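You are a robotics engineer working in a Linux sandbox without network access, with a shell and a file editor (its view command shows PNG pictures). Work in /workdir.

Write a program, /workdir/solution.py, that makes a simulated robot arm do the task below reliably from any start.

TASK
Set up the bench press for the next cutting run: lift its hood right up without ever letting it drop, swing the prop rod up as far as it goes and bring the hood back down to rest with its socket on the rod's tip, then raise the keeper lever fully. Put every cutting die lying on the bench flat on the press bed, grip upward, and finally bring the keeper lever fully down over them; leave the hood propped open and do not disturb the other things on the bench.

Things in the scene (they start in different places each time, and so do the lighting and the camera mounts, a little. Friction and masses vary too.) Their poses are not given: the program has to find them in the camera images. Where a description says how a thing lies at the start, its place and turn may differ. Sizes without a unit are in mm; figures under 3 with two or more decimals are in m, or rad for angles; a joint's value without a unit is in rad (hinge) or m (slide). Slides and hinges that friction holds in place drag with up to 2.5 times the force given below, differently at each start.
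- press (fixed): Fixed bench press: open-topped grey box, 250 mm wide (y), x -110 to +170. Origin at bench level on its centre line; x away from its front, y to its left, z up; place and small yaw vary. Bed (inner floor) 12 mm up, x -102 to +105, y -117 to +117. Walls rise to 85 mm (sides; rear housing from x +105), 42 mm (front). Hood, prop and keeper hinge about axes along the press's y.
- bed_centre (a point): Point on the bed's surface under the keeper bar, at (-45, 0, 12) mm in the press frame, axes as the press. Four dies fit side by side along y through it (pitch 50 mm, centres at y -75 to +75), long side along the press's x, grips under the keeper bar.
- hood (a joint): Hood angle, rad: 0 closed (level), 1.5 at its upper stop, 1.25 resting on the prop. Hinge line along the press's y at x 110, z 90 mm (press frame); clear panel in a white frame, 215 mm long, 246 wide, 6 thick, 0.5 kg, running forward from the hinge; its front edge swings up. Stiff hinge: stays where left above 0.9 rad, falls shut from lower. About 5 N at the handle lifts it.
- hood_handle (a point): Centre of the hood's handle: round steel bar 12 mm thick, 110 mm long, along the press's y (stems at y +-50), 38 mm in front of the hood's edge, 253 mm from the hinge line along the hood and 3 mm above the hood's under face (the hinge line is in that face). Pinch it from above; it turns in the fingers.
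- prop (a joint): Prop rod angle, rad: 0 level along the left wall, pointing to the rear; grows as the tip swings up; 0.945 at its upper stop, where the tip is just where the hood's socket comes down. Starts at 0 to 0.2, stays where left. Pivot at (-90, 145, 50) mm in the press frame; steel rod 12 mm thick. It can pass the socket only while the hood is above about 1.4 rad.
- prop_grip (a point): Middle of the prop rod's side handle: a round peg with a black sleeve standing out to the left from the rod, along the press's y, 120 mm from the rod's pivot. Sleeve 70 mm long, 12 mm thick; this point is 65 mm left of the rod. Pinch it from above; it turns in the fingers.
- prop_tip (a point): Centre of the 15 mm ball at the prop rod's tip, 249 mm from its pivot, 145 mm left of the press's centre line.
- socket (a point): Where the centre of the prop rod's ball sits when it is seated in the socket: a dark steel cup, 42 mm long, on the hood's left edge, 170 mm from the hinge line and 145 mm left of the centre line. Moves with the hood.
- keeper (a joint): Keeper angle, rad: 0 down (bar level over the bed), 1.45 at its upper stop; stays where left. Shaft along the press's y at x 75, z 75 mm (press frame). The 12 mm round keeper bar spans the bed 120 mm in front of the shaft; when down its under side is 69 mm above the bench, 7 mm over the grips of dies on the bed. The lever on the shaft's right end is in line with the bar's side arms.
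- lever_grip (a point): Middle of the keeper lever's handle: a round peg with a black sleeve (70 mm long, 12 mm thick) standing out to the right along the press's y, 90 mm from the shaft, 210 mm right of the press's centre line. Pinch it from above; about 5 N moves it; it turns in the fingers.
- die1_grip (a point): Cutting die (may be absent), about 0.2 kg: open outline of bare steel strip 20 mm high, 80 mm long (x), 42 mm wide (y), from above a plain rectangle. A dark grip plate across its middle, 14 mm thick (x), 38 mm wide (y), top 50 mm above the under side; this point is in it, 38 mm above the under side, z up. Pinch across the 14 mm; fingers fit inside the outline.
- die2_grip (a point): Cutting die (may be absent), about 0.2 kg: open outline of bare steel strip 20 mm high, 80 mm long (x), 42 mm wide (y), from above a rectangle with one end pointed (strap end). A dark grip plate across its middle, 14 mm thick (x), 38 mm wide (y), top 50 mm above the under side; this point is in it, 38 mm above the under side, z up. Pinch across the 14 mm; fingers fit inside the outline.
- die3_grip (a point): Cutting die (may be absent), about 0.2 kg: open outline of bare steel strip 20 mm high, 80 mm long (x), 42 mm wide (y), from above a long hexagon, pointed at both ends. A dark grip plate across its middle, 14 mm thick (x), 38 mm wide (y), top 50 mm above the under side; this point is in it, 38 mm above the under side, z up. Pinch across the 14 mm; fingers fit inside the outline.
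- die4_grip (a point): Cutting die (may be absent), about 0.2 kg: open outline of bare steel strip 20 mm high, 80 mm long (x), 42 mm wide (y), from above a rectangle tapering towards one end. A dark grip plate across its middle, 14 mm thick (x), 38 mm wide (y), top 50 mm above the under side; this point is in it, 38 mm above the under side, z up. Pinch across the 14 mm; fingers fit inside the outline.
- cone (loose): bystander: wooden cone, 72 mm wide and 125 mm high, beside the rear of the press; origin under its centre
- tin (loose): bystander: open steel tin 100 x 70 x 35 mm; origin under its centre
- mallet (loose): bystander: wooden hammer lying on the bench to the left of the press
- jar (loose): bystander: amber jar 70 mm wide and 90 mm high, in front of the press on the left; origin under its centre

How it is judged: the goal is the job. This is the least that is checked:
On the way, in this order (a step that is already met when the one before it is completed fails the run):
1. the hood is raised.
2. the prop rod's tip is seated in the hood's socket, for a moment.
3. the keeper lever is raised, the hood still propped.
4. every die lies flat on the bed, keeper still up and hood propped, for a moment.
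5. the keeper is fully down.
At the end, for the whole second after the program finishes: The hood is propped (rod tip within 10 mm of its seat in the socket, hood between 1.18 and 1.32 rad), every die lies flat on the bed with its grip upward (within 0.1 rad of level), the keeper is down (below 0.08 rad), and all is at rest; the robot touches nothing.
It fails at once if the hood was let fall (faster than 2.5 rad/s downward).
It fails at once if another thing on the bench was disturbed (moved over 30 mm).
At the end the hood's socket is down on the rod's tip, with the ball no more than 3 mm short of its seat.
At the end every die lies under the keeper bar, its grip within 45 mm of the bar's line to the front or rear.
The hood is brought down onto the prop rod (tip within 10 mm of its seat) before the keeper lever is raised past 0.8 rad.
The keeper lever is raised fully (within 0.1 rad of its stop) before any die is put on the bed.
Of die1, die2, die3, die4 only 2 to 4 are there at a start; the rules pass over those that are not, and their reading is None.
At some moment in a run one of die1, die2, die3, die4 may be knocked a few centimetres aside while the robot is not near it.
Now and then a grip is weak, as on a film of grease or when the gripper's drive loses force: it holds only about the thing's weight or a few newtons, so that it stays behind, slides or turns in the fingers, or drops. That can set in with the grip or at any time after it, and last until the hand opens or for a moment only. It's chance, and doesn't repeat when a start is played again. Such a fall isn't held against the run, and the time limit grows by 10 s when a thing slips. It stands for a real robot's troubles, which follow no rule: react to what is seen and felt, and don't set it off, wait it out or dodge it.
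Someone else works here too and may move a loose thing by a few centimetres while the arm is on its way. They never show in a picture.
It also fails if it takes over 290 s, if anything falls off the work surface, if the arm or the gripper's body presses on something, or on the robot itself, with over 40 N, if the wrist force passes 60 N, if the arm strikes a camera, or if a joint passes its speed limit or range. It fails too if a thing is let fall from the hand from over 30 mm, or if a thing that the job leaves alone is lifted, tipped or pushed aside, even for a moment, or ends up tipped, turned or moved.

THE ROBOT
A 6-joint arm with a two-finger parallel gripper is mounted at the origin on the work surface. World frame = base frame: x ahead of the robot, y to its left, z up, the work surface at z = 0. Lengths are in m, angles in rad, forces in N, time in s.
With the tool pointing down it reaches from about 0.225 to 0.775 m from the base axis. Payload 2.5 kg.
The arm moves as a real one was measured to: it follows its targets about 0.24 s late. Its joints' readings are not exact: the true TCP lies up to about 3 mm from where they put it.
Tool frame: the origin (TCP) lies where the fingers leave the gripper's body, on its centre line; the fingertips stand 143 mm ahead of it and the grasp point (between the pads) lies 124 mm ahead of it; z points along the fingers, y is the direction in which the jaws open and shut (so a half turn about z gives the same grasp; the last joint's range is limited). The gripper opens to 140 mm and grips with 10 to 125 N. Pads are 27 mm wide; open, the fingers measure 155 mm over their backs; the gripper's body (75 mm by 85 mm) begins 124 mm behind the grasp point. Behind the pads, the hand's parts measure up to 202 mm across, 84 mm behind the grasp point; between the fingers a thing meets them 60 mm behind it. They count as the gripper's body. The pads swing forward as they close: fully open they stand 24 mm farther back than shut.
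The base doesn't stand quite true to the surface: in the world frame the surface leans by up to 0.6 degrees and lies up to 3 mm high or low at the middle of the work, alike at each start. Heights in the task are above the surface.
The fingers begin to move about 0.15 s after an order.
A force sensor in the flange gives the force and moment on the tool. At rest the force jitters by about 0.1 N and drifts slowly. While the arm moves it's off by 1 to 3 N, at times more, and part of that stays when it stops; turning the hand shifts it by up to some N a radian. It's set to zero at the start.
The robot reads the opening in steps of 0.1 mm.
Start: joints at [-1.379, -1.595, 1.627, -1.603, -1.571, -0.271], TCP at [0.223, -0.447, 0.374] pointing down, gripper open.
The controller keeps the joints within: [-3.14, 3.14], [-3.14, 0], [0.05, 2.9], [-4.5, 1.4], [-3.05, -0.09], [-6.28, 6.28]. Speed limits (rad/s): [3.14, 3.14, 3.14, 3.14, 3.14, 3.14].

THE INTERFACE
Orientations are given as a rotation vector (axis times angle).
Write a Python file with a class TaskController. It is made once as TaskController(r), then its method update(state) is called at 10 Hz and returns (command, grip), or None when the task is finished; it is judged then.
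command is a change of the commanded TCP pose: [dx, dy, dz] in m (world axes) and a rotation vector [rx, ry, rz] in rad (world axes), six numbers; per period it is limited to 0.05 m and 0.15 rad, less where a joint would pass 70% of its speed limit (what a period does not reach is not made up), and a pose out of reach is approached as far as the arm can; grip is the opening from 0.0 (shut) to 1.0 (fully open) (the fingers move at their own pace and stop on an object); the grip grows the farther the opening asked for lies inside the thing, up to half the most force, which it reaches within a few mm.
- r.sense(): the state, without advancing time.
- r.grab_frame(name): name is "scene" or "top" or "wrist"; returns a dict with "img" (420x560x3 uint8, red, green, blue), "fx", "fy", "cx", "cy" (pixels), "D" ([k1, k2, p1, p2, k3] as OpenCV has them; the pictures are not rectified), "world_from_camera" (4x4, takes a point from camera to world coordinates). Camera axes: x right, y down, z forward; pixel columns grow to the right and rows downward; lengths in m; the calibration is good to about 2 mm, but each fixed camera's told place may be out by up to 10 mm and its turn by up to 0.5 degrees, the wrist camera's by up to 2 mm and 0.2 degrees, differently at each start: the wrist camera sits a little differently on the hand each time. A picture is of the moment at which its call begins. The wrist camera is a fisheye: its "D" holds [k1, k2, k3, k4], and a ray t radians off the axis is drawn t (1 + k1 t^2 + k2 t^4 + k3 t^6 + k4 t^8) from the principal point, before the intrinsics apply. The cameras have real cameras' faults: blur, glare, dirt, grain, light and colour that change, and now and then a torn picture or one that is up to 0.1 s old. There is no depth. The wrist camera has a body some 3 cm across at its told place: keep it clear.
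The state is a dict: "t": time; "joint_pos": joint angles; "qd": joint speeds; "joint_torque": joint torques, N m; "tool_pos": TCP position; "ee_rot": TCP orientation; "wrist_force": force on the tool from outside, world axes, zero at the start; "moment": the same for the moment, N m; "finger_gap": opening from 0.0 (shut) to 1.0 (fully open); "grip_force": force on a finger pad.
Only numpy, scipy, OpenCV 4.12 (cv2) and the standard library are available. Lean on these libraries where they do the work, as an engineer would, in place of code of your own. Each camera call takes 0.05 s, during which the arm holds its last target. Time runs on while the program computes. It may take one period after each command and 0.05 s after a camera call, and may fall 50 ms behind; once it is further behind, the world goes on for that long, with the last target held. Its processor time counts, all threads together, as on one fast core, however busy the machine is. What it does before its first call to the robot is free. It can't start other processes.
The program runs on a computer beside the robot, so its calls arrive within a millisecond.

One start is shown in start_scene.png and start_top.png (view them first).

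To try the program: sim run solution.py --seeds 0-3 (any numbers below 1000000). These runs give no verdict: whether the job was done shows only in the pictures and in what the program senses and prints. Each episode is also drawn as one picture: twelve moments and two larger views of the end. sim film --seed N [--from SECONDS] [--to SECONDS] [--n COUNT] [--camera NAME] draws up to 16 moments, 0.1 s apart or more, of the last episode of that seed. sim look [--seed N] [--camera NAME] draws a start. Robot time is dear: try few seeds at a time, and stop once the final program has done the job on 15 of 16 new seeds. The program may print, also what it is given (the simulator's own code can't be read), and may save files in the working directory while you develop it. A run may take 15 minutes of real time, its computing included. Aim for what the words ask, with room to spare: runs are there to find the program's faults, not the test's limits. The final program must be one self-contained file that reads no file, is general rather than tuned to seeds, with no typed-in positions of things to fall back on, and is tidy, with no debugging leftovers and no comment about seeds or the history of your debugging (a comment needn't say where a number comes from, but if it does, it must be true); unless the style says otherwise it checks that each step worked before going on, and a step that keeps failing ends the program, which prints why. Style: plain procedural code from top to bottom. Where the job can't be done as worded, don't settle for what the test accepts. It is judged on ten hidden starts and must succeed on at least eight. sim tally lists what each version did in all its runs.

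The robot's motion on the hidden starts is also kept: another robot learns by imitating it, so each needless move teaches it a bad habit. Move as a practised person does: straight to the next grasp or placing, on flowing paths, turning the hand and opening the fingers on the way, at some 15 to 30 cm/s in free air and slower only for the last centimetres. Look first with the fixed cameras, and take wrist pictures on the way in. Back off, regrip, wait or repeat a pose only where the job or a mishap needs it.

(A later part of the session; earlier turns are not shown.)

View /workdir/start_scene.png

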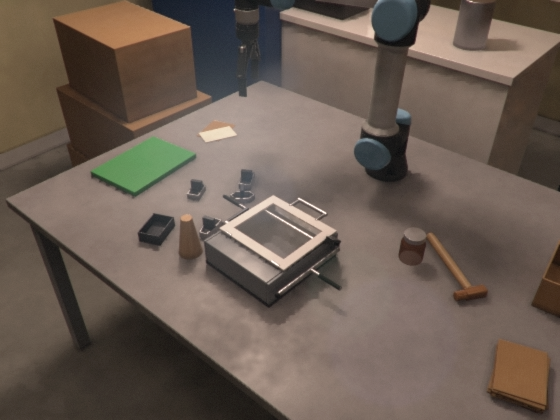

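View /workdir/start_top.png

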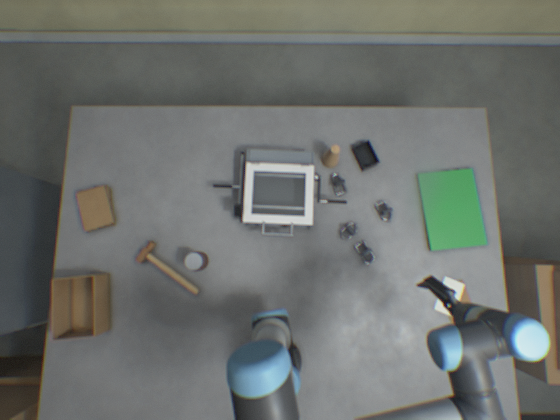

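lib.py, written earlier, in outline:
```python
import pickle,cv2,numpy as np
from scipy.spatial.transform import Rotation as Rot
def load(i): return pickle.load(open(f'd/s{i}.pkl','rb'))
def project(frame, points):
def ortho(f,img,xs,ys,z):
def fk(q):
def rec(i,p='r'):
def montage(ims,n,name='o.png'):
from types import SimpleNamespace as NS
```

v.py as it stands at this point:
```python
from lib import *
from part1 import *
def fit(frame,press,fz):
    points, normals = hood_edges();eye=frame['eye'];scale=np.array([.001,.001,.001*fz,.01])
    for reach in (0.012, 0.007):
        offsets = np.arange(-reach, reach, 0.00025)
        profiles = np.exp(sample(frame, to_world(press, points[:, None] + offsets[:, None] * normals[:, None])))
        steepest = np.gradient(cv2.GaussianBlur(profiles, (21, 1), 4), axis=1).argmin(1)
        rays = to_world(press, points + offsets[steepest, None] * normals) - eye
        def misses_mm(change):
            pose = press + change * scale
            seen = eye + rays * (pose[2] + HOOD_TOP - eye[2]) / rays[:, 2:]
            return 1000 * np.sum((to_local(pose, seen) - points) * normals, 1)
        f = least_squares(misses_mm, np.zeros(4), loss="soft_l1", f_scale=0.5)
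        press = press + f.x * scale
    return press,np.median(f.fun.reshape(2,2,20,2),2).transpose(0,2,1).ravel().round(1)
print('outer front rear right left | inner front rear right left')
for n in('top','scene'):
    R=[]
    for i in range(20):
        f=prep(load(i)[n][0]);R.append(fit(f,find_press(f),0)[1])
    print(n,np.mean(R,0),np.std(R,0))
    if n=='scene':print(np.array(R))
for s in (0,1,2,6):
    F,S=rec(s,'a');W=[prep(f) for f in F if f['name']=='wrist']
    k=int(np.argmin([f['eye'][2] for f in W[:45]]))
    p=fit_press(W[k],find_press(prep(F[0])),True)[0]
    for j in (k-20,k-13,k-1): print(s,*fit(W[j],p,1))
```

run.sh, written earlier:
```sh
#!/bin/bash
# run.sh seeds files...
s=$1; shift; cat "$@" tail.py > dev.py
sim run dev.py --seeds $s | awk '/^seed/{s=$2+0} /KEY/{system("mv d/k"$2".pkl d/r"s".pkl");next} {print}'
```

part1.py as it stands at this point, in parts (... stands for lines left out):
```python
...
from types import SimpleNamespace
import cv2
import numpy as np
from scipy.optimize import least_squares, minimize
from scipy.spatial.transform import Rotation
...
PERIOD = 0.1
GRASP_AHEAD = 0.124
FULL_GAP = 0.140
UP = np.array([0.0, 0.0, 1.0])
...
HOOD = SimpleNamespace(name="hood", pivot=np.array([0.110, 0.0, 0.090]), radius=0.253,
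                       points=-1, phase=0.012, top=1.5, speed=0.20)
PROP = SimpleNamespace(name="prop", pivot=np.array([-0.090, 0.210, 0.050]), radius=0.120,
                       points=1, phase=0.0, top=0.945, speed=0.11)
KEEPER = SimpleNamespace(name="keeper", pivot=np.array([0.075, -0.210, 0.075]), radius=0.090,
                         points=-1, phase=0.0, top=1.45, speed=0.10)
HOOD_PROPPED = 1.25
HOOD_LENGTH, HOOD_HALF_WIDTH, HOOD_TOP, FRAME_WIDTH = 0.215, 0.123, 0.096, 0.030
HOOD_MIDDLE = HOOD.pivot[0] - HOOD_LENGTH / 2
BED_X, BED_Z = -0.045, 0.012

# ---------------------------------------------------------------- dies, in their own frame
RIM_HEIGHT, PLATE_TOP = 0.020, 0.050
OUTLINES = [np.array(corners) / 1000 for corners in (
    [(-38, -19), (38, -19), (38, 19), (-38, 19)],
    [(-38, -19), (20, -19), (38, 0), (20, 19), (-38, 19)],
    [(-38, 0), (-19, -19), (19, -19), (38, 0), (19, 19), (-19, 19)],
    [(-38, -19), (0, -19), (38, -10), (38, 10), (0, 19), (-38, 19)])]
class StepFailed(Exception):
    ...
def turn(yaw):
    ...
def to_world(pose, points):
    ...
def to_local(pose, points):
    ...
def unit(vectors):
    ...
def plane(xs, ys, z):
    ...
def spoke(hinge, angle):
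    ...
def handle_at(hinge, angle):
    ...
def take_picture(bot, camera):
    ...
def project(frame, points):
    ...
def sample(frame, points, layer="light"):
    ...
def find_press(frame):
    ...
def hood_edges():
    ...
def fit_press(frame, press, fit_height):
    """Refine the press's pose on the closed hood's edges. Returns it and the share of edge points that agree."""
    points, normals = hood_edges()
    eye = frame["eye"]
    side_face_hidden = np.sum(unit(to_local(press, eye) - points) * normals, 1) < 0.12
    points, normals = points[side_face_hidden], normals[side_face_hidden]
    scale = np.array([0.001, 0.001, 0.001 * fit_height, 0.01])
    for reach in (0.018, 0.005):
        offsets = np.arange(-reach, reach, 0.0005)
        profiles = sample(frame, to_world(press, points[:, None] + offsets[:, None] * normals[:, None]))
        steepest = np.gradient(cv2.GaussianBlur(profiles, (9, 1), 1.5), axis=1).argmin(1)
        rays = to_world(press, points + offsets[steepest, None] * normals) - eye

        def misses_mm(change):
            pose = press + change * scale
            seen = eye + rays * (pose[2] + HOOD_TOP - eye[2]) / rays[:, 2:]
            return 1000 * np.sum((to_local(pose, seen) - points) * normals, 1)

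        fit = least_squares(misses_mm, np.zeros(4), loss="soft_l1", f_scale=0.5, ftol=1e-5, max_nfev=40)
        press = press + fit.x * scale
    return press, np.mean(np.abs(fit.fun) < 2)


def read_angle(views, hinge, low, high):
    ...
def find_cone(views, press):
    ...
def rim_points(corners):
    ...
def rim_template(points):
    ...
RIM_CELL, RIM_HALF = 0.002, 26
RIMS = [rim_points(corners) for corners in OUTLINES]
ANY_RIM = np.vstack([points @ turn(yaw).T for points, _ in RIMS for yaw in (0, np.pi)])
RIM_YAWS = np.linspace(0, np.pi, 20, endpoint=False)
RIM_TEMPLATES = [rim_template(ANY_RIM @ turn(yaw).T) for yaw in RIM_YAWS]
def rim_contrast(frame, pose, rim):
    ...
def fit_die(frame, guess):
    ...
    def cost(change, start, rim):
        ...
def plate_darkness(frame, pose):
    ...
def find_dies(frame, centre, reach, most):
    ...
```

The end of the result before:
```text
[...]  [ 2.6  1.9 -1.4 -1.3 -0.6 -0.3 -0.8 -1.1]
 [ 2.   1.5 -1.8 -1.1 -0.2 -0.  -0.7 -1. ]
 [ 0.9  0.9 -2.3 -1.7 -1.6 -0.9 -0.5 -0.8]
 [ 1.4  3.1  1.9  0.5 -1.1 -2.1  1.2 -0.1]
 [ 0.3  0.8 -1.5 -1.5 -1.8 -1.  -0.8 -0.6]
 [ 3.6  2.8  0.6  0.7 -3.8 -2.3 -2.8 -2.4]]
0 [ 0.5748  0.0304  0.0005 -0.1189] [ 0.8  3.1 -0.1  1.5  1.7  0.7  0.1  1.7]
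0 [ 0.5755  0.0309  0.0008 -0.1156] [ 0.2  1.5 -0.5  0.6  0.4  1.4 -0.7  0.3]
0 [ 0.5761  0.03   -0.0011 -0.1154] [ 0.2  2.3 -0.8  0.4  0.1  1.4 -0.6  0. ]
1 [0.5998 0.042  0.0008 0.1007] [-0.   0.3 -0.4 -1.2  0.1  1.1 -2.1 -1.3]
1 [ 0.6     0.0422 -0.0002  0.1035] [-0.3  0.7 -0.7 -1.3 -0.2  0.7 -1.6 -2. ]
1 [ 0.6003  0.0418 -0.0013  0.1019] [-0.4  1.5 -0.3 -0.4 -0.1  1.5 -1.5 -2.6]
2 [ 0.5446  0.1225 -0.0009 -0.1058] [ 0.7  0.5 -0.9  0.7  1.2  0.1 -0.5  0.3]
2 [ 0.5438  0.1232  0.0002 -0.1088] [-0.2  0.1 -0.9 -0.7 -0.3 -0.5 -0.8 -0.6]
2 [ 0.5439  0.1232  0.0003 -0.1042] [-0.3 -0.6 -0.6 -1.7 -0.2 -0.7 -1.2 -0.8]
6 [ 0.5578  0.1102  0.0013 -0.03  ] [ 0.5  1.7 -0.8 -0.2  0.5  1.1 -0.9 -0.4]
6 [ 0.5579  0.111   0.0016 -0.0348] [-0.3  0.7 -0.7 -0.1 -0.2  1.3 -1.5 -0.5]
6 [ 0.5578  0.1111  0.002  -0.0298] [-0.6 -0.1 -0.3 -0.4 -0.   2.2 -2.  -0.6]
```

```bash
cd /workdir; python3 - <<'E'
s=open('part1.py').read()
s=s.replace('''    side_face_hidden = np.sum(unit(to_local(press, eye) - points) * normals, 1) < 0.12
    points, normals = points[side_face_hidden], normals[side_face_hidden]
''','')
s=s.replace("cv2.GaussianBlur(profiles, (9, 1), 1.5)","cv2.GaussianBlur(np.exp(profiles), (11, 1), 2)").replace("(0.018, 0.005)","(0.016, 0.006)")
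s=s.replace("0.096, 0.030","0.096, 0.030")
open('part1.py','w').write(s)
E
cat > m2.py <<'E'
BAR=.012
def hand_down(yaw,lean=0.,pitch=0.):
    return Rotation.from_euler('ZYX',[yaw,pitch,lean])*Rotation.from_matrix([[0,-1,0],[-1,0,0],[0,0,-1]])
def grasp_point(bot): return bot.state['tool_pos']+GRASP_AHEAD*Rotation.from_rotvec(bot.state['ee_rot']).apply(UP)
def gap(bot): return bot.state['finger_gap']*FULL_GAP
def step(bot,pos=None,rot=None):
    pos=bot.pos if pos is None else pos; rot=bot.rot if rot is None else rot
    shift=pos-bot.pos-GRASP_AHEAD*(rot.apply(UP)-bot.rot.apply(UP))
    cmd=np.r_[shift,(rot*bot.rot.inv()).as_rotvec()]
    bot.vel=(pos-bot.pos)/PERIOD; bot.pos,bot.rot=pos,rot
    yield cmd,bot.gap/FULL_GAP
def go(bot,pos,rot,speed=.25,blend=0.,look=None):
    while True:
        P=pos() if callable(pos) else pos
        d=P-bot.pos;dist=np.linalg.norm(d);tw=(rot*bot.rot.inv()).as_rotvec()
        if dist<=max(blend,3e-4): return
        v=min(speed,dist/PERIOD,np.sqrt(1.0*(dist+blend)),dist*1.2/(np.linalg.norm(tw)+1e-9))
        dv=d/dist*v-bot.vel; vel=bot.vel+dv*min(1,.1/(np.linalg.norm(dv)+1e-9))
        yield from step(bot,bot.pos+vel*PERIOD,Rotation.from_rotvec(tw*min(1,min(v,np.linalg.norm(vel))*PERIOD/dist))*bot.rot)
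        if look: look()
def swing(bot,h,a,goal,sq):
    yield from step(bot)
    bot.gap=BAR-sq
    yield from step(bot)
    f0=bot.state['wrist_force']
    for i in range(5): yield from step(bot)
    off=to_local(bot.press,bot.pos)-handle_at(h,a);way=np.sign(goal-a);v=0
    while True:
        F=(bot.state['wrist_force']-f0)@turn(bot.press[3])
        rel=to_local(bot.press,grasp_point(bot))-off-h.pivot;am=np.arctan2(rel[2],h.points*rel[0])-h.phase
        fr=F@spoke(h,am);ft=-way*F@spoke(h,am+np.pi/2)
        print(h.name,'%.2f a %.3f am %.3f fr %.1f ft %.1f fy %.1f gap %.1f gf %.0f'%(bot.state['t'],a,am,fr,ft,F[1],gap(bot)*1e3,bot.state['grip_force']),(off*1e3).round(1))
        left=way*(goal-a)*h.radius
        if (left<.008 and ft>14) or left<-.012 or gap(bot)<BAR-sq+.0003 or np.linalg.norm(F)>40: break
        off=off+spoke(h,am)*np.clip(fr*3e-5,-.001,.001)
        v=min(v+.05,h.speed,max(.015,2.5*(left-.002)))
        a+=way*v*PERIOD/h.radius
        yield from step(bot,to_world(bot.press,handle_at(h,a)+off))
    yield from step(bot,grasp_point(bot))
    bot.gap=.04
    for i in range(4):
        print('   ',bot.state['wrist_force']-f0,gap(bot));yield from step(bot)
    v=[(take_picture(bot,'scene'),bot.sp),(take_picture(bot,'wrist'),bot.press),(take_picture(bot,'top'),bot.tp)]
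    print('seen',[read_angle([x],h,-.1,h.top+.1) for x in v])
def job(bot):
    f=take_picture(bot,'top');bot.tp=bot.press=fit_press(f,find_press(f),False)[0]
    f=take_picture(bot,'scene');bot.sp=fit_press(f,find_press(f),False)[0]
    pa=read_angle([(f,bot.sp)],PROP,0,.2);print(pa,read_angle([(f,bot.sp)],KEEPER,-.1,.2))
    R=hand_down(bot.press[3]);bot.gap=.04
    W=lambda p:to_world(bot.press,p)
    yield from go(bot,W([-.143,0,.19]),R,blend=.03)
    fits=[]
    def look():
        if len(fits)<5:
            fits.append(fit_press(take_picture(bot,'wrist'),bot.press,True)[0]);bot.press=np.median(fits,0)
    yield from go(bot,lambda:W(handle_at(HOOD,0.)),R,.12,look=look);print(np.array(fits))
    R=hand_down(bot.press[3]);yield from step(bot,rot=R)
    yield from swing(bot,HOOD,0.,1.5,.004)
    top=handle_at(HOOD,1.5)
    yield from go(bot,W(top+[0,0,.055]),R,blend=.02)
    yield from go(bot,W([0,.2,.39]),R,blend=.05)
    yield from go(bot,W(handle_at(PROP,pa)+.06*UP),R,blend=.03)
    yield from go(bot,W(handle_at(PROP,pa)),R,.12,look=lambda:take_picture(bot,'wrist'))
    yield from swing(bot,PROP,pa,.945,.002)
    yield from go(bot,W([-.02,.21,.39]),R,blend=.05)
    yield from go(bot,W(top+[0,0,.06]),R,blend=.02)
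    yield from go(bot,W(top),R,.12)
    yield from swing(bot,HOOD,1.5,1.25,.003)
    yield from go(bot,W(handle_at(HOOD,1.25)+[0,0,.055]),R,blend=.02)
    yield from go(bot,W([-.015,-.2,.36]),R,blend=.05)
    yield from go(bot,W(handle_at(KEEPER,0.)+.06*UP),R,blend=.03,look=lambda:take_picture(bot,'wrist'))
    yield from go(bot,W(handle_at(KEEPER,0.)),R,.12,look=lambda:take_picture(bot,'wrist'))
    yield from swing(bot,KEEPER,0.,1.45,.003)
    yield from swing(bot,KEEPER,1.45,0.,.003)
    yield from go(bot,bot.pos+.08*UP,R)
E
sed -n '/^class TaskController/,$p' m1.py >> m2.py; ./run.sh 2 part1.py m2.py
```

```text
seed 2: ran (36.05 s)
  peaks (forces smoothed over 0.04 s; joint_speed as a share of its limit): {'wrist_N': 53.52, 'joint_speed': 0.3}
  printed:
    0.135 0.09000000000000016
    [[ 0.5443  0.1231 -0.0005 -0.1072]
     [ 0.5444  0.1232 -0.0009 -0.1096]
     [ 0.544   0.1236  0.0003 -0.1082]
     [ 0.5438  0.1232 -0.0002 -0.1063]
     [ 0.5438  0.1234  0.0002 -0.1067]]
    hood 4.65 a 0.000 am 0.002 fr -2.7 ft -5.7 fy 0.4 gap 9.6 gf 45 [ 0. -0.  0.]
    hood 4.75 a 0.020 am 0.002 fr -4.6 ft 0.4 fy 1.0 gap 9.6 gf 44 [ 0.1 -0.  -0. ]
    hood 4.85 a 0.059 am 0.008 fr -8.1 ft 6.9 fy 1.8 gap 9.6 gf 44 [ 0.2 -0.  -0. ]
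    hood 4.95 a 0.119 am 0.027 fr -6.4 ft 8.1 fy 1.6 gap 9.6 gf 44 [ 0.5 -0.  -0. ]
    hood 5.05 a 0.198 am 0.063 fr -3.5 ft 9.2 fy 1.3 gap 9.6 gf 44 [ 0.7 -0.  -0. ]
    hood 5.15 a 0.277 am 0.116 fr 0.7 ft 9.5 fy 0.4 gap 9.6 gf 44 [ 0.8 -0.  -0. ]
    hood 5.25 a 0.356 am 0.181 fr 6.5 ft 8.2 fy 1.0 gap 9.6 gf 44 [ 0.7 -0.  -0. ]
    hood 5.35 a 0.435 am 0.254 fr 12.3 ft 7.7 fy 0.7 gap 9.6 gf 44 [ 0.5 -0.   0. ]
    hood 5.45 a 0.514 am 0.330 fr 14.6 ft 8.5 fy 0.0 gap 9.6 gf 43 [ 0.2 -0.   0.1]
    hood 5.55 a 0.593 am 0.408 fr 16.9 ft 7.7 fy 0.3 gap 9.6 gf 43 [-0.2 -0.   0.3]
    hood 5.65 a 0.672 am 0.488 fr 16.8 ft 8.1 fy 1.3 gap 9.6 gf 43 [-0.7 -0.   0.5]
    hood 5.75 a 0.751 am 0.568 fr 16.1 ft 8.1 fy 1.0 gap 9.6 gf 43 [-1.1 -0.   0.7]
    hood 5.85 a 0.830 am 0.648 fr 15.2 ft 8.3 fy 1.5 gap 9.6 gf 43 [-1.5 -0.   1. ]
    hood 5.95 a 0.909 am 0.727 fr 13.2 ft 8.7 fy 2.6 gap 9.6 gf 42 [-1.9 -0.   1.3]
    hood 6.05 a 0.988 am 0.807 fr 14.4 ft 7.5 fy 3.2 gap 9.6 gf 42 [-2.2 -0.   1.5]
    hood 6.15 a 1.067 am 0.887 fr 13.8 ft 6.9 fy 4.4 gap 9.6 gf 42 [-2.5 -0.   1.8]
    hood 6.25 a 1.146 am 0.967 fr 14.8 ft 7.5 fy 3.2 gap 9.6 gf 42 [-2.7 -0.   2.2]
    hood 6.35 a 1.225 am 1.046 fr 16.3 ft 8.7 fy 5.4 gap 9.6 gf 42 [-3.  -0.   2.5]
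    hood 6.45 a 1.292 am 1.125 fr 17.7 ft 7.8 fy 5.1 gap 9.5 gf 42 [-3.2 -0.   3. ]
    hood 6.55 a 1.342 am 1.200 fr 16.6 ft 6.3 fy 5.6 gap 9.5 gf 41 [-3.4 -0.   3.4]
    hood 6.65 a 1.380 am 1.265 fr 15.9 ft 7.1 fy 6.1 gap 9.5 gf 41 [-3.6 -0.   3.9]
    hood 6.75 a 1.408 am 1.317 fr 14.1 ft 5.4 fy 7.3 gap 9.5 gf 41 [-3.8 -0.   4.4]
    hood 6.85 a 1.429 am 1.359 fr 12.3 ft 5.7 fy 7.4 gap 9.5 gf 41 [-3.9 -0.   4.8]
    hood 6.95 a 1.445 am 1.390 fr 10.1 ft 6.0 fy 7.9 gap 9.5 gf 40 [-3.9 -0.   5.1]
    hood 7.05 a 1.456 am 1.415 fr 7.7 ft 6.5 fy 7.8 gap 9.5 gf 40 [-4.  -0.   5.4]
    hood 7.15 a 1.465 am 1.433 fr 5.8 ft 5.9 fy 8.4 gap 9.5 gf 40 [-4.  -0.   5.7]
    hood 7.25 a 1.472 am 1.447 fr 4.8 ft 6.6 fy 7.9 gap 9.5 gf 40 [-4.  -0.   5.8]
    hood 7.35 a 1.478 am 1.457 fr 3.5 ft 6.5 fy 8.8 gap 9.5 gf 40 [-4.1 -0.   6. ]
    hood 7.45 a 1.484 am 1.465 fr 3.8 ft 6.2 fy 8.4 gap 9.5 gf 40 [-4.1 -0.   6.1]
    hood 7.55 a 1.490 am 1.472 fr 2.1 ft 6.2 fy 8.0 gap 9.5 gf 40 [-4.1 -0.   6.2]
    hood 7.65 a 1.496 am 1.479 fr 0.7 ft 6.4 fy 7.9 gap 9.5 gf 40 [-4.1 -0.   6.3]
    hood 7.75 a 1.502 am 1.485 fr 0.4 ft 6.0 fy 8.2 gap 9.5 gf 40 [-4.1 -0.   6.3]
    hood 7.85 a 1.508 am 1.491 fr 0.2 ft 6.4 fy 8.3 gap 9.5 gf 40 [-4.1 -0.   6.3]
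    hood 7.95 a 1.514 am 1.497 fr 1.6 ft 6.1 fy 8.0 gap 9.5 gf 40 [-4.1 -0.   6.3]
    hood 8.05 a 1.519 am 1.503 fr 2.0 ft 5.1 fy 8.4 gap 9.5 gf 40 [-4.1 -0.   6.3]
    hood 8.15 a 1.525 am 1.509 fr 2.7 ft 5.6 fy 8.3 gap 9.5 gf 40 [-4.1 -0.   6.4]
    hood 8.25 a 1.531 am 1.515 fr 4.0 ft 6.1 fy 8.7 gap 9.5 gf 40 [-4.1 -0.   6.5]
    hood 8.35 a 1.537 am 1.521 fr 2.6 ft 5.7 fy 8.5 gap 9.5 gf 40 [-4.1 -0.   6.6]
    hood 8.45 a 1.543 am 1.527 fr 3.7 ft 5.2 fy 8.2 gap 9.5 gf 40 [-4.1 -0.   6.7]
    hood 8.55 a 1.549 am 1.531 fr 3.5 ft 12.2 fy 7.7 gap 9.5 gf 40 [-4.1 -0.   6.8]
        [-19.2679   8.3499   5.0749] 0.009520000000000002
        [-13.9134   5.8487   2.9198] 0.009520000000000002
        [0.8097 0.0076 0.3823] 0.019397
        [ 0.3007  0.4322 -0.594 ] 0.039627
    seen [np.float64(1.5000000000000013), np.float64(0.04000000000000012), np.float64(0.20500000000000027)]
    prop 13.15 a 0.135 am 0.135 fr -1.8 ft -2.0 fy -0.5 gap 10.6 gf 17 [0. 0. 0.]
    prop 13.25 a 0.177 am 0.136 fr -1.2 ft 0.9 fy 0.3 gap 10.6 gf 16 [-0.1  0.  -0. ]
    prop 13.35 a 0.260 am 0.148 fr 1.2 ft 5.5 fy 1.5 gap 10.6 gf 16 [-0.1  0.  -0. ]
    prop 13.45 a 0.352 am 0.189 fr 1.7 ft 5.6 fy 1.9 gap 10.6 gf 16 [-0.1  0.  -0. ]
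    prop 13.55 a 0.443 am 0.256 fr 5.0 ft 5.4 fy 2.4 gap 10.6 gf 16 [-0.  0.  0.]
    prop 13.65 a 0.535 am 0.336 fr 8.1 ft 6.0 fy 2.6 gap 10.6 gf 16 [0.1 0.  0. ]
    prop 13.75 a 0.627 am 0.423 fr 9.4 ft 6.3 fy 2.2 gap 10.6 gf 16 [0.4 0.  0.1]
    prop 13.85 a 0.702 am 0.512 fr 11.3 ft 5.7 fy 1.3 gap 10.6 gf 16 [0.6 0.  0.2]
    prop 13.95 a 0.759 am 0.596 fr 12.0 ft 5.6 fy 2.3 gap 10.6 gf 16 [0.9 0.  0.4]
    prop 14.05 a 0.801 am 0.670 fr 12.6 ft 5.7 fy 2.1 gap 10.6 gf 16 [1.2 0.  0.6]
    prop 14.15 a 0.833 am 0.729 fr 13.4 ft 6.1 fy 1.7 gap 10.6 gf 16 [1.5 0.  0.8]
    prop 14.25 a 0.857 am 0.776 fr 12.5 ft 6.1 fy 1.6 gap 10.6 gf 16 [1.8 0.  1.1]
    prop 14.35 a 0.875 am 0.812 fr 11.4 ft 5.7 fy 1.4 gap 10.6 gf 16 [2.1 0.  1.4]
    prop 14.45 a 0.888 am 0.839 fr 11.2 ft 5.8 fy 1.6 gap 10.6 gf 16 [2.3 0.  1.6]
    prop 14.55 a 0.901 am 0.860 fr 9.7 ft 5.7 fy 1.6 gap 10.6 gf 16 [2.5 0.  1.9]
    prop 14.65 a 0.913 am 0.877 fr 9.8 ft 5.9 fy 1.7 gap 10.6 gf 16 [2.7 0.  2.1]
    prop 14.75 a 0.926 am 0.892 fr 8.8 ft 6.1 fy 1.4 gap 10.6 gf 16 [2.9 0.  2.3]
    prop 14.85 a 0.938 am 0.905 fr 7.7 ft 5.2 fy 1.4 gap 10.6 gf 16 [3.1 0.  2.5]
    prop 14.95 a 0.951 am 0.918 fr 6.9 ft 5.8 fy 1.6 gap 10.6 gf 16 [3.2 0.  2.7]
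    prop 15.05 a 0.963 am 0.930 fr 6.7 ft 5.3 fy 1.9 gap 10.6 gf 16 [3.4 0.  2.9]
    prop 15.15 a 0.976 am 0.943 fr 6.7 ft 4.7 fy 1.7 gap 10.6 gf 16 [3.5 0.  3. ]
    prop 15.25 a 0.988 am 0.955 fr 5.4 ft 5.6 fy 1.5 gap 10.6 gf 16 [3.6 0.  3.2]
    prop 15.35 a 1.001 am 0.968 fr 5.3 ft 5.3 fy 1.7 gap 10.6 gf 16 [3.7 0.  3.3]
    prop 15.45 a 1.013 am 0.980 fr 6.5 ft 5.2 fy 1.4 gap 10.6 gf 16 [3.8 0.  3.5]
    prop 15.55 a 1.026 am 0.993 fr 4.5 ft 8.9 fy 2.2 gap 10.6 gf 16 [3.9 0.  3.6]
    prop 15.65 a 1.038 am 0.999 fr 0.4 ft 23.6 fy 5.3 gap 10.6 gf 15 [4.  0.  3.7]
        [ 27.6429   4.2376 -20.4578] 0.010591
        [ 21.3921   3.9125 -14.4741] 0.010591
        [-0.3669  0.4578 -0.0619] 0.020468
        [0.1206 0.6588 0.5503] 0.039746000000000004
    seen [np.float64(0.8350000000000009), np.float64(0.960000000000001), np.float64(0.3050000000000004)]
    hood 19.70 a 1.500 am 1.501 fr 8.3 ft 1.7 fy -1.4 gap 10.2 gf 32 [-0. -0.  0.]
    hood 19.80 a 1.480 am 1.501 fr 8.5 ft 3.5 fy -1.1 gap 10.2 gf 32 [-0.  -0.   0.2]
    hood 19.90 a 1.441 am 1.495 fr 7.2 ft 4.0 fy -0.6 gap 10.2 gf 32 [-0.  -0.   0.5]
    hood 20.00 a 1.395 am 1.475 fr 5.4 ft 4.7 fy -1.5 gap 10.2 gf 32 [-0.  -0.   0.7]
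    hood 20.10 a 1.361 am 1.444 fr 2.7 ft 4.8 fy -1.4 gap 10.2 gf 32 [-0.1 -0.   0.9]
    hood 20.20 a 1.335 am 1.410 fr 2.9 ft 4.5 fy -1.3 gap 10.2 gf 32 [-0.1 -0.   1. ]
    hood 20.30 a 1.316 am 1.377 fr 3.0 ft 4.7 fy -2.5 gap 10.2 gf 32 [-0.1 -0.   1. ]
    hood 20.40 a 1.301 am 1.350 fr 2.9 ft 5.2 fy -2.2 gap 10.2 gf 32 [-0.1 -0.   1.1]
    hood 20.50 a 1.290 am 1.329 fr 2.2 ft 4.7 fy -2.1 gap 10.2 gf 32 [-0.1 -0.   1.2]
    hood 20.60 a 1.282 am 1.312 fr 1.9 ft 4.8 fy -2.3 gap 10.2 gf 32 [-0.1 -0.   1.3]
    hood 20.70 a 1.276 am 1.300 fr 2.2 ft 4.9 fy -2.3 gap 10.2 gf 32 [-0.1 -0.   1.3]
    hood 20.80 a 1.270 am 1.290 fr 3.3 ft 4.6 fy -2.8 gap 10.2 gf 32 [-0.2 -0.   1.4]
    hood 20.90 a 1.264 am 1.282 fr 1.3 ft 4.4 fy -3.3 gap 10.2 gf 31 [-0.2 -0.   1.5]
    hood 21.00 a 1.258 am 1.275 fr 1.2 ft 4.8 fy -2.3 gap 10.2 gf 31 [-0.2 -0.   1.5]
    hood 21.10 a 1.252 am 1.269 fr 0.6 ft 5.0 fy -1.8 gap 10.2 gf 31 [-0.2 -0.   1.6]
    hood 21.20 a 1.247 am 1.263 fr 0.9 ft 5.1 fy -2.8 gap 10.2 gf 31 [-0.2 -0.   1.6]
    hood 21.30 a 1.241 am 1.259 fr 0.9 ft 10.9 fy -1.8 gap 10.1 gf 32 [-0.2 -0.   1.6]
    hood 21.40 a 1.235 am 1.256 fr -1.9 ft 17.6 fy -1.7 gap 10.1 gf 32 [-0.2 -0.   1.6]
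        [22.2262 -3.3535  3.6974] 0.010115
        [15.3294 -2.6107  2.2716] 0.010115
        [-0.6567 -0.3549  0.0501] 0.020111
        [ 0.3844 -0.4157  0.1737] 0.039627
    seen [np.float64(1.2350000000000012), np.float64(0.08500000000000016), np.float64(0.5400000000000006)]
    keeper 26.40 a 0.000 am 0.009 fr -12.9 ft 1.5 fy 0.8 gap 10.1 gf 29 [-0.  0.  0.]
    keeper 26.50 a 0.056 am 0.010 fr -14.2 ft 5.7 fy 0.4 gap 10.1 gf 29 [ 0.4  0.  -0. ]
    keeper 26.60 a 0.167 am 0.024 fr -16.9 ft 12.3 fy -0.6 gap 10.1 gf 29 [ 0.8  0.  -0. ]
    keeper 26.70 a 0.278 am 0.076 fr -17.2 ft 14.7 fy -0.2 gap 10.1 gf 28 [ 1.3  0.  -0. ]
    keeper 26.80 a 0.389 am 0.157 fr -16.5 ft 11.7 fy 0.5 gap 10.1 gf 29 [ 1.8  0.  -0.1]
    keeper 26.90 a 0.500 am 0.252 fr -14.7 ft 12.9 fy 0.1 gap 10.0 gf 28 [ 2.3  0.  -0.1]
    keeper 27.00 a 0.611 am 0.354 fr -11.2 ft 12.9 fy 0.8 gap 10.0 gf 28 [ 2.7  0.  -0.2]
    keeper 27.10 a 0.722 am 0.459 fr -8.0 ft 11.5 fy 1.2 gap 10.0 gf 28 [ 3.1  0.  -0.4]
    keeper 27.20 a 0.833 am 0.565 fr -3.1 ft 11.8 fy 0.8 gap 10.0 gf 28 [ 3.3  0.  -0.5]
    keeper 27.30 a 0.944 am 0.672 fr 3.4 ft 11.1 fy 1.6 gap 10.0 gf 28 [ 3.4  0.  -0.5]
    keeper 27.40 a 1.056 am 0.782 fr 11.9 ft 10.3 fy 1.7 gap 10.0 gf 28 [ 3.3  0.  -0.5]
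    keeper 27.50 a 1.149 am 0.894 fr 18.6 ft 11.0 fy 3.2 gap 10.1 gf 29 [ 3.   0.  -0.2]
    keeper 27.60 a 1.218 am 1.003 fr 20.9 ft 11.5 fy 2.7 gap 10.1 gf 29 [2.7 0.  0.2]
    keeper 27.70 a 1.271 am 1.098 fr 16.8 ft 11.1 fy 3.8 gap 10.0 gf 28 [2.3 0.  0.8]
    keeper 27.80 a 1.310 am 1.173 fr 12.5 ft 10.1 fy 3.3 gap 10.0 gf 28 [2.1 0.  1.2]
    keeper 27.90 a 1.339 am 1.231 fr 8.4 ft 10.4 fy 2.8 gap 10.0 gf 27 [2.  0.  1.6]
    keeper 28.00 a 1.362 am 1.276 fr 3.0 ft 9.6 fy 3.4 gap 10.0 gf 27 [1.9 0.  1.8]
    keeper 28.10 a 1.378 am 1.309 fr 0.8 ft 9.8 fy 3.0 gap 10.0 gf 27 [1.9 0.  1.9]
    keeper 28.20 a 1.395 am 1.334 fr 0.9 ft 9.4 fy 3.0 gap 10.0 gf 27 [1.8 0.  1.9]
    keeper 28.30 a 1.412 am 1.354 fr -0.4 ft 10.7 fy 2.6 gap 10.0 gf 27 [1.8 0.  1.9]
    keeper 28.40 a 1.428 am 1.374 fr -0.2 ft 9.8 fy 3.1 gap 10.0 gf 27 [1.8 0.  1.9]
    keeper 28.50 a 1.445 am 1.391 fr 0.7 ft 10.4 fy 2.9 gap 10.0 gf 27 [1.8 0.  1.9]
    keeper 28.60 a 1.462 am 1.410 fr 1.4 ft 9.8 fy 3.0 gap 10.0 gf 27 [1.8 0.  1.9]
    keeper 28.70 a 1.478 am 1.426 fr 2.4 ft 10.0 fy 2.4 gap 10.0 gf 27 [1.8 0.  2. ]
    keeper 28.80 a 1.495 am 1.444 fr 3.5 ft 9.4 fy 2.9 gap 10.0 gf 27 [1.8 0.  2. ]
    keeper 28.90 a 1.512 am 1.460 fr 3.6 ft 10.8 fy 3.5 gap 10.0 gf 27 [1.8 0.  2.1]
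    keeper 29.00 a 1.528 am 1.470 fr 9.1 ft 20.8 fy 3.5 gap 10.0 gf 28 [1.8 0.  2.3]
        [-29.0476   6.5194  10.7715] 0.009996
        [-22.2071   4.2721   8.8058] 0.009996
        [ 0.2387 -0.4144  0.1291] 0.019992
        [-0.8854  0.5276 -0.0757] 0.039627
    seen [np.float64(1.170000000000001), np.float64(1.4650000000000012), np.float64(0.990000000000001)]
    keeper 30.35 a 1.450 am 1.444 fr 5.3 ft -5.9 fy 0.0 gap 10.0 gf 27 [3.7 0.5 1.8]
    keeper 30.45 a 1.394 am 1.443 fr 4.5 ft -3.8 fy -0.1 gap 10.0 gf 27 [3.7 0.5 2. ]
    keeper 30.55 a 1.283 am 1.434 fr -2.6 ft 7.8 fy 0.4 gap 10.0 gf 26 [3.6 0.5 2.1]
    keeper 30.65 a 1.172 am 1.386 fr -0.5 ft 9.4 fy 0.3 gap 10.0 gf 27 [3.7 0.5 2.1]
    keeper 30.75 a 1.061 am 1.309 fr 9.0 ft 10.1 fy 1.4 gap 10.0 gf 27 [3.7 0.5 2. ]
    keeper 30.85 a 0.950 am 1.213 fr 4.5 ft 9.4 fy 0.2 gap 10.0 gf 27 [3.6 0.5 2.3]
    keeper 30.95 a 0.839 am 1.106 fr 2.9 ft 9.1 fy 0.2 gap 10.0 gf 28 [3.5 0.5 2.4]
    keeper 31.05 a 0.728 am 0.997 fr 0.8 ft 9.8 fy 0.3 gap 10.0 gf 28 [3.5 0.5 2.5]
    keeper 31.15 a 0.617 am 0.886 fr 0.8 ft 8.9 fy 0.1 gap 10.0 gf 28 [3.5 0.5 2.5]
    keeper 31.25 a 0.506 am 0.775 fr 1.8 ft 8.7 fy -0.3 gap 10.0 gf 29 [3.5 0.5 2.6]
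    keeper 31.35 a 0.394 am 0.662 fr 4.0 ft 9.0 fy -1.0 gap 10.0 gf 29 [3.4 0.5 2.6]
    keeper 31.45 a 0.301 am 0.548 fr 5.9 ft 9.3 fy -0.3 gap 10.0 gf 30 [3.3 0.5 2.7]
    keeper 31.55 a 0.232 am 0.441 fr 8.2 ft 6.9 fy -1.1 gap 10.0 gf 30 [3.2 0.5 2.8]
    keeper 31.65 a 0.179 am 0.347 fr 6.1 ft 9.4 fy -1.4 gap 10.0 gf 30 [3.  0.5 2.9]
    keeper 31.75 a 0.140 am 0.272 fr 3.8 ft 7.1 fy -2.0 gap 10.0 gf 30 [2.8 0.5 2.9]
    keeper 31.85 a 0.111 am 0.213 fr 2.6 ft 6.4 fy -1.1 gap 10.0 gf 31 [2.7 0.5 3. ]
    keeper 31.95 a 0.088 am 0.169 fr 4.6 ft 6.4 fy -1.8 gap 10.0 gf 31 [2.6 0.5 3. ]
    keeper 32.05 a 0.072 am 0.135 fr 2.7 ft 7.8 fy -1.6 gap 10.0 gf 31 [2.5 0.5 3. ]
    keeper 32.15 a 0.055 am 0.108 fr 1.0 ft 6.1 fy -1.9 gap 10.0 gf 31 [2.4 0.5 3. ]
    keeper 32.25 a 0.038 am 0.087 fr 2.0 ft 7.4 fy -1.8 gap 10.0 gf 31 [2.4 0.5 3. ]
    keeper 32.35 a 0.022 am 0.069 fr 2.4 ft 8.6 fy -1.7 gap 10.0 gf 31 [2.3 0.5 3. ]
    keeper 32.45 a 0.005 am 0.050 fr 2.6 ft 6.9 fy -2.2 gap 10.0 gf 31 [2.2 0.5 3. ]
    keeper 32.55 a -0.012 am 0.033 fr 3.5 ft 7.9 fy -2.0 gap 10.0 gf 31 [2.2 0.5 3. ]
    keeper 32.65 a -0.028 am 0.016 fr 3.9 ft 8.3 fy -2.4 gap 10.0 gf 31 [2.  0.5 3. ]
    keeper 32.75 a -0.045 am -0.002 fr 2.7 ft 6.9 fy -2.4 gap 10.0 gf 31 [1.9 0.5 3. ]
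    keeper 32.85 a -0.062 am -0.019 fr 3.3 ft 7.6 fy -1.8 gap 10.0 gf 31 [1.8 0.5 3. ]
    keeper 32.95 a -0.078 am -0.035 fr 3.8 ft 8.7 fy -2.1 gap 10.0 gf 31 [1.7 0.5 3. ]
    keeper 33.05 a -0.095 am -0.053 fr 3.1 ft 7.4 fy -2.5 gap 10.0 gf 31 [1.6 0.5 3. ]
    keeper 33.15 a -0.112 am -0.069 fr 3.9 ft 7.7 fy -2.8 gap 10.0 gf 31 [1.5 0.5 3. ]
    keeper 33.25 a -0.128 am -0.086 fr 4.7 ft 12.1 fy -3.0 gap 10.0 gf 32 [1.4 0.5 3. ]
    keeper 33.35 a -0.145 am -0.095 fr 12.7 ft 36.1 fy 0.2 gap 10.0 gf 34 [1.3 0.5 3. ]
        [-23.5445   4.8903  50.3161] 0.010115
        [-18.7396   4.2631  35.6282] 0.009996
        [ 0.6813 -0.3104  0.0304] 0.019992
        [ 0.434  -0.4893 -0.153 ] 0.039627
    seen [np.float64(1.040000000000001), np.float64(-0.1), np.float64(0.38000000000000045)]
seed 2 drawn, picture: /workdir/pics/film_25_2.png
1 run
```

View /workdir/pics/film_25_2.png

```bash
cd /workdir; cp d/r2.pkl d/b2.pkl; cat > v.py <<'E'
from lib import *
F,S=rec(2,'b')
def near(n,t): return min([f for f in F if f['name']==n],key=lambda f:abs(f['t']-t))['img']
montage([near('scene',9),near('wrist',9),near('wrist',12.3),near('scene',22),near('wrist',22),near('wrist',24.2),near('scene',29.6),near('wrist',29.6),near('top',29.6),near('wrist',34),near('wrist',25.5),near('wrist',16.2)],3)
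E
python3 v.py
```

View /workdir/o.png

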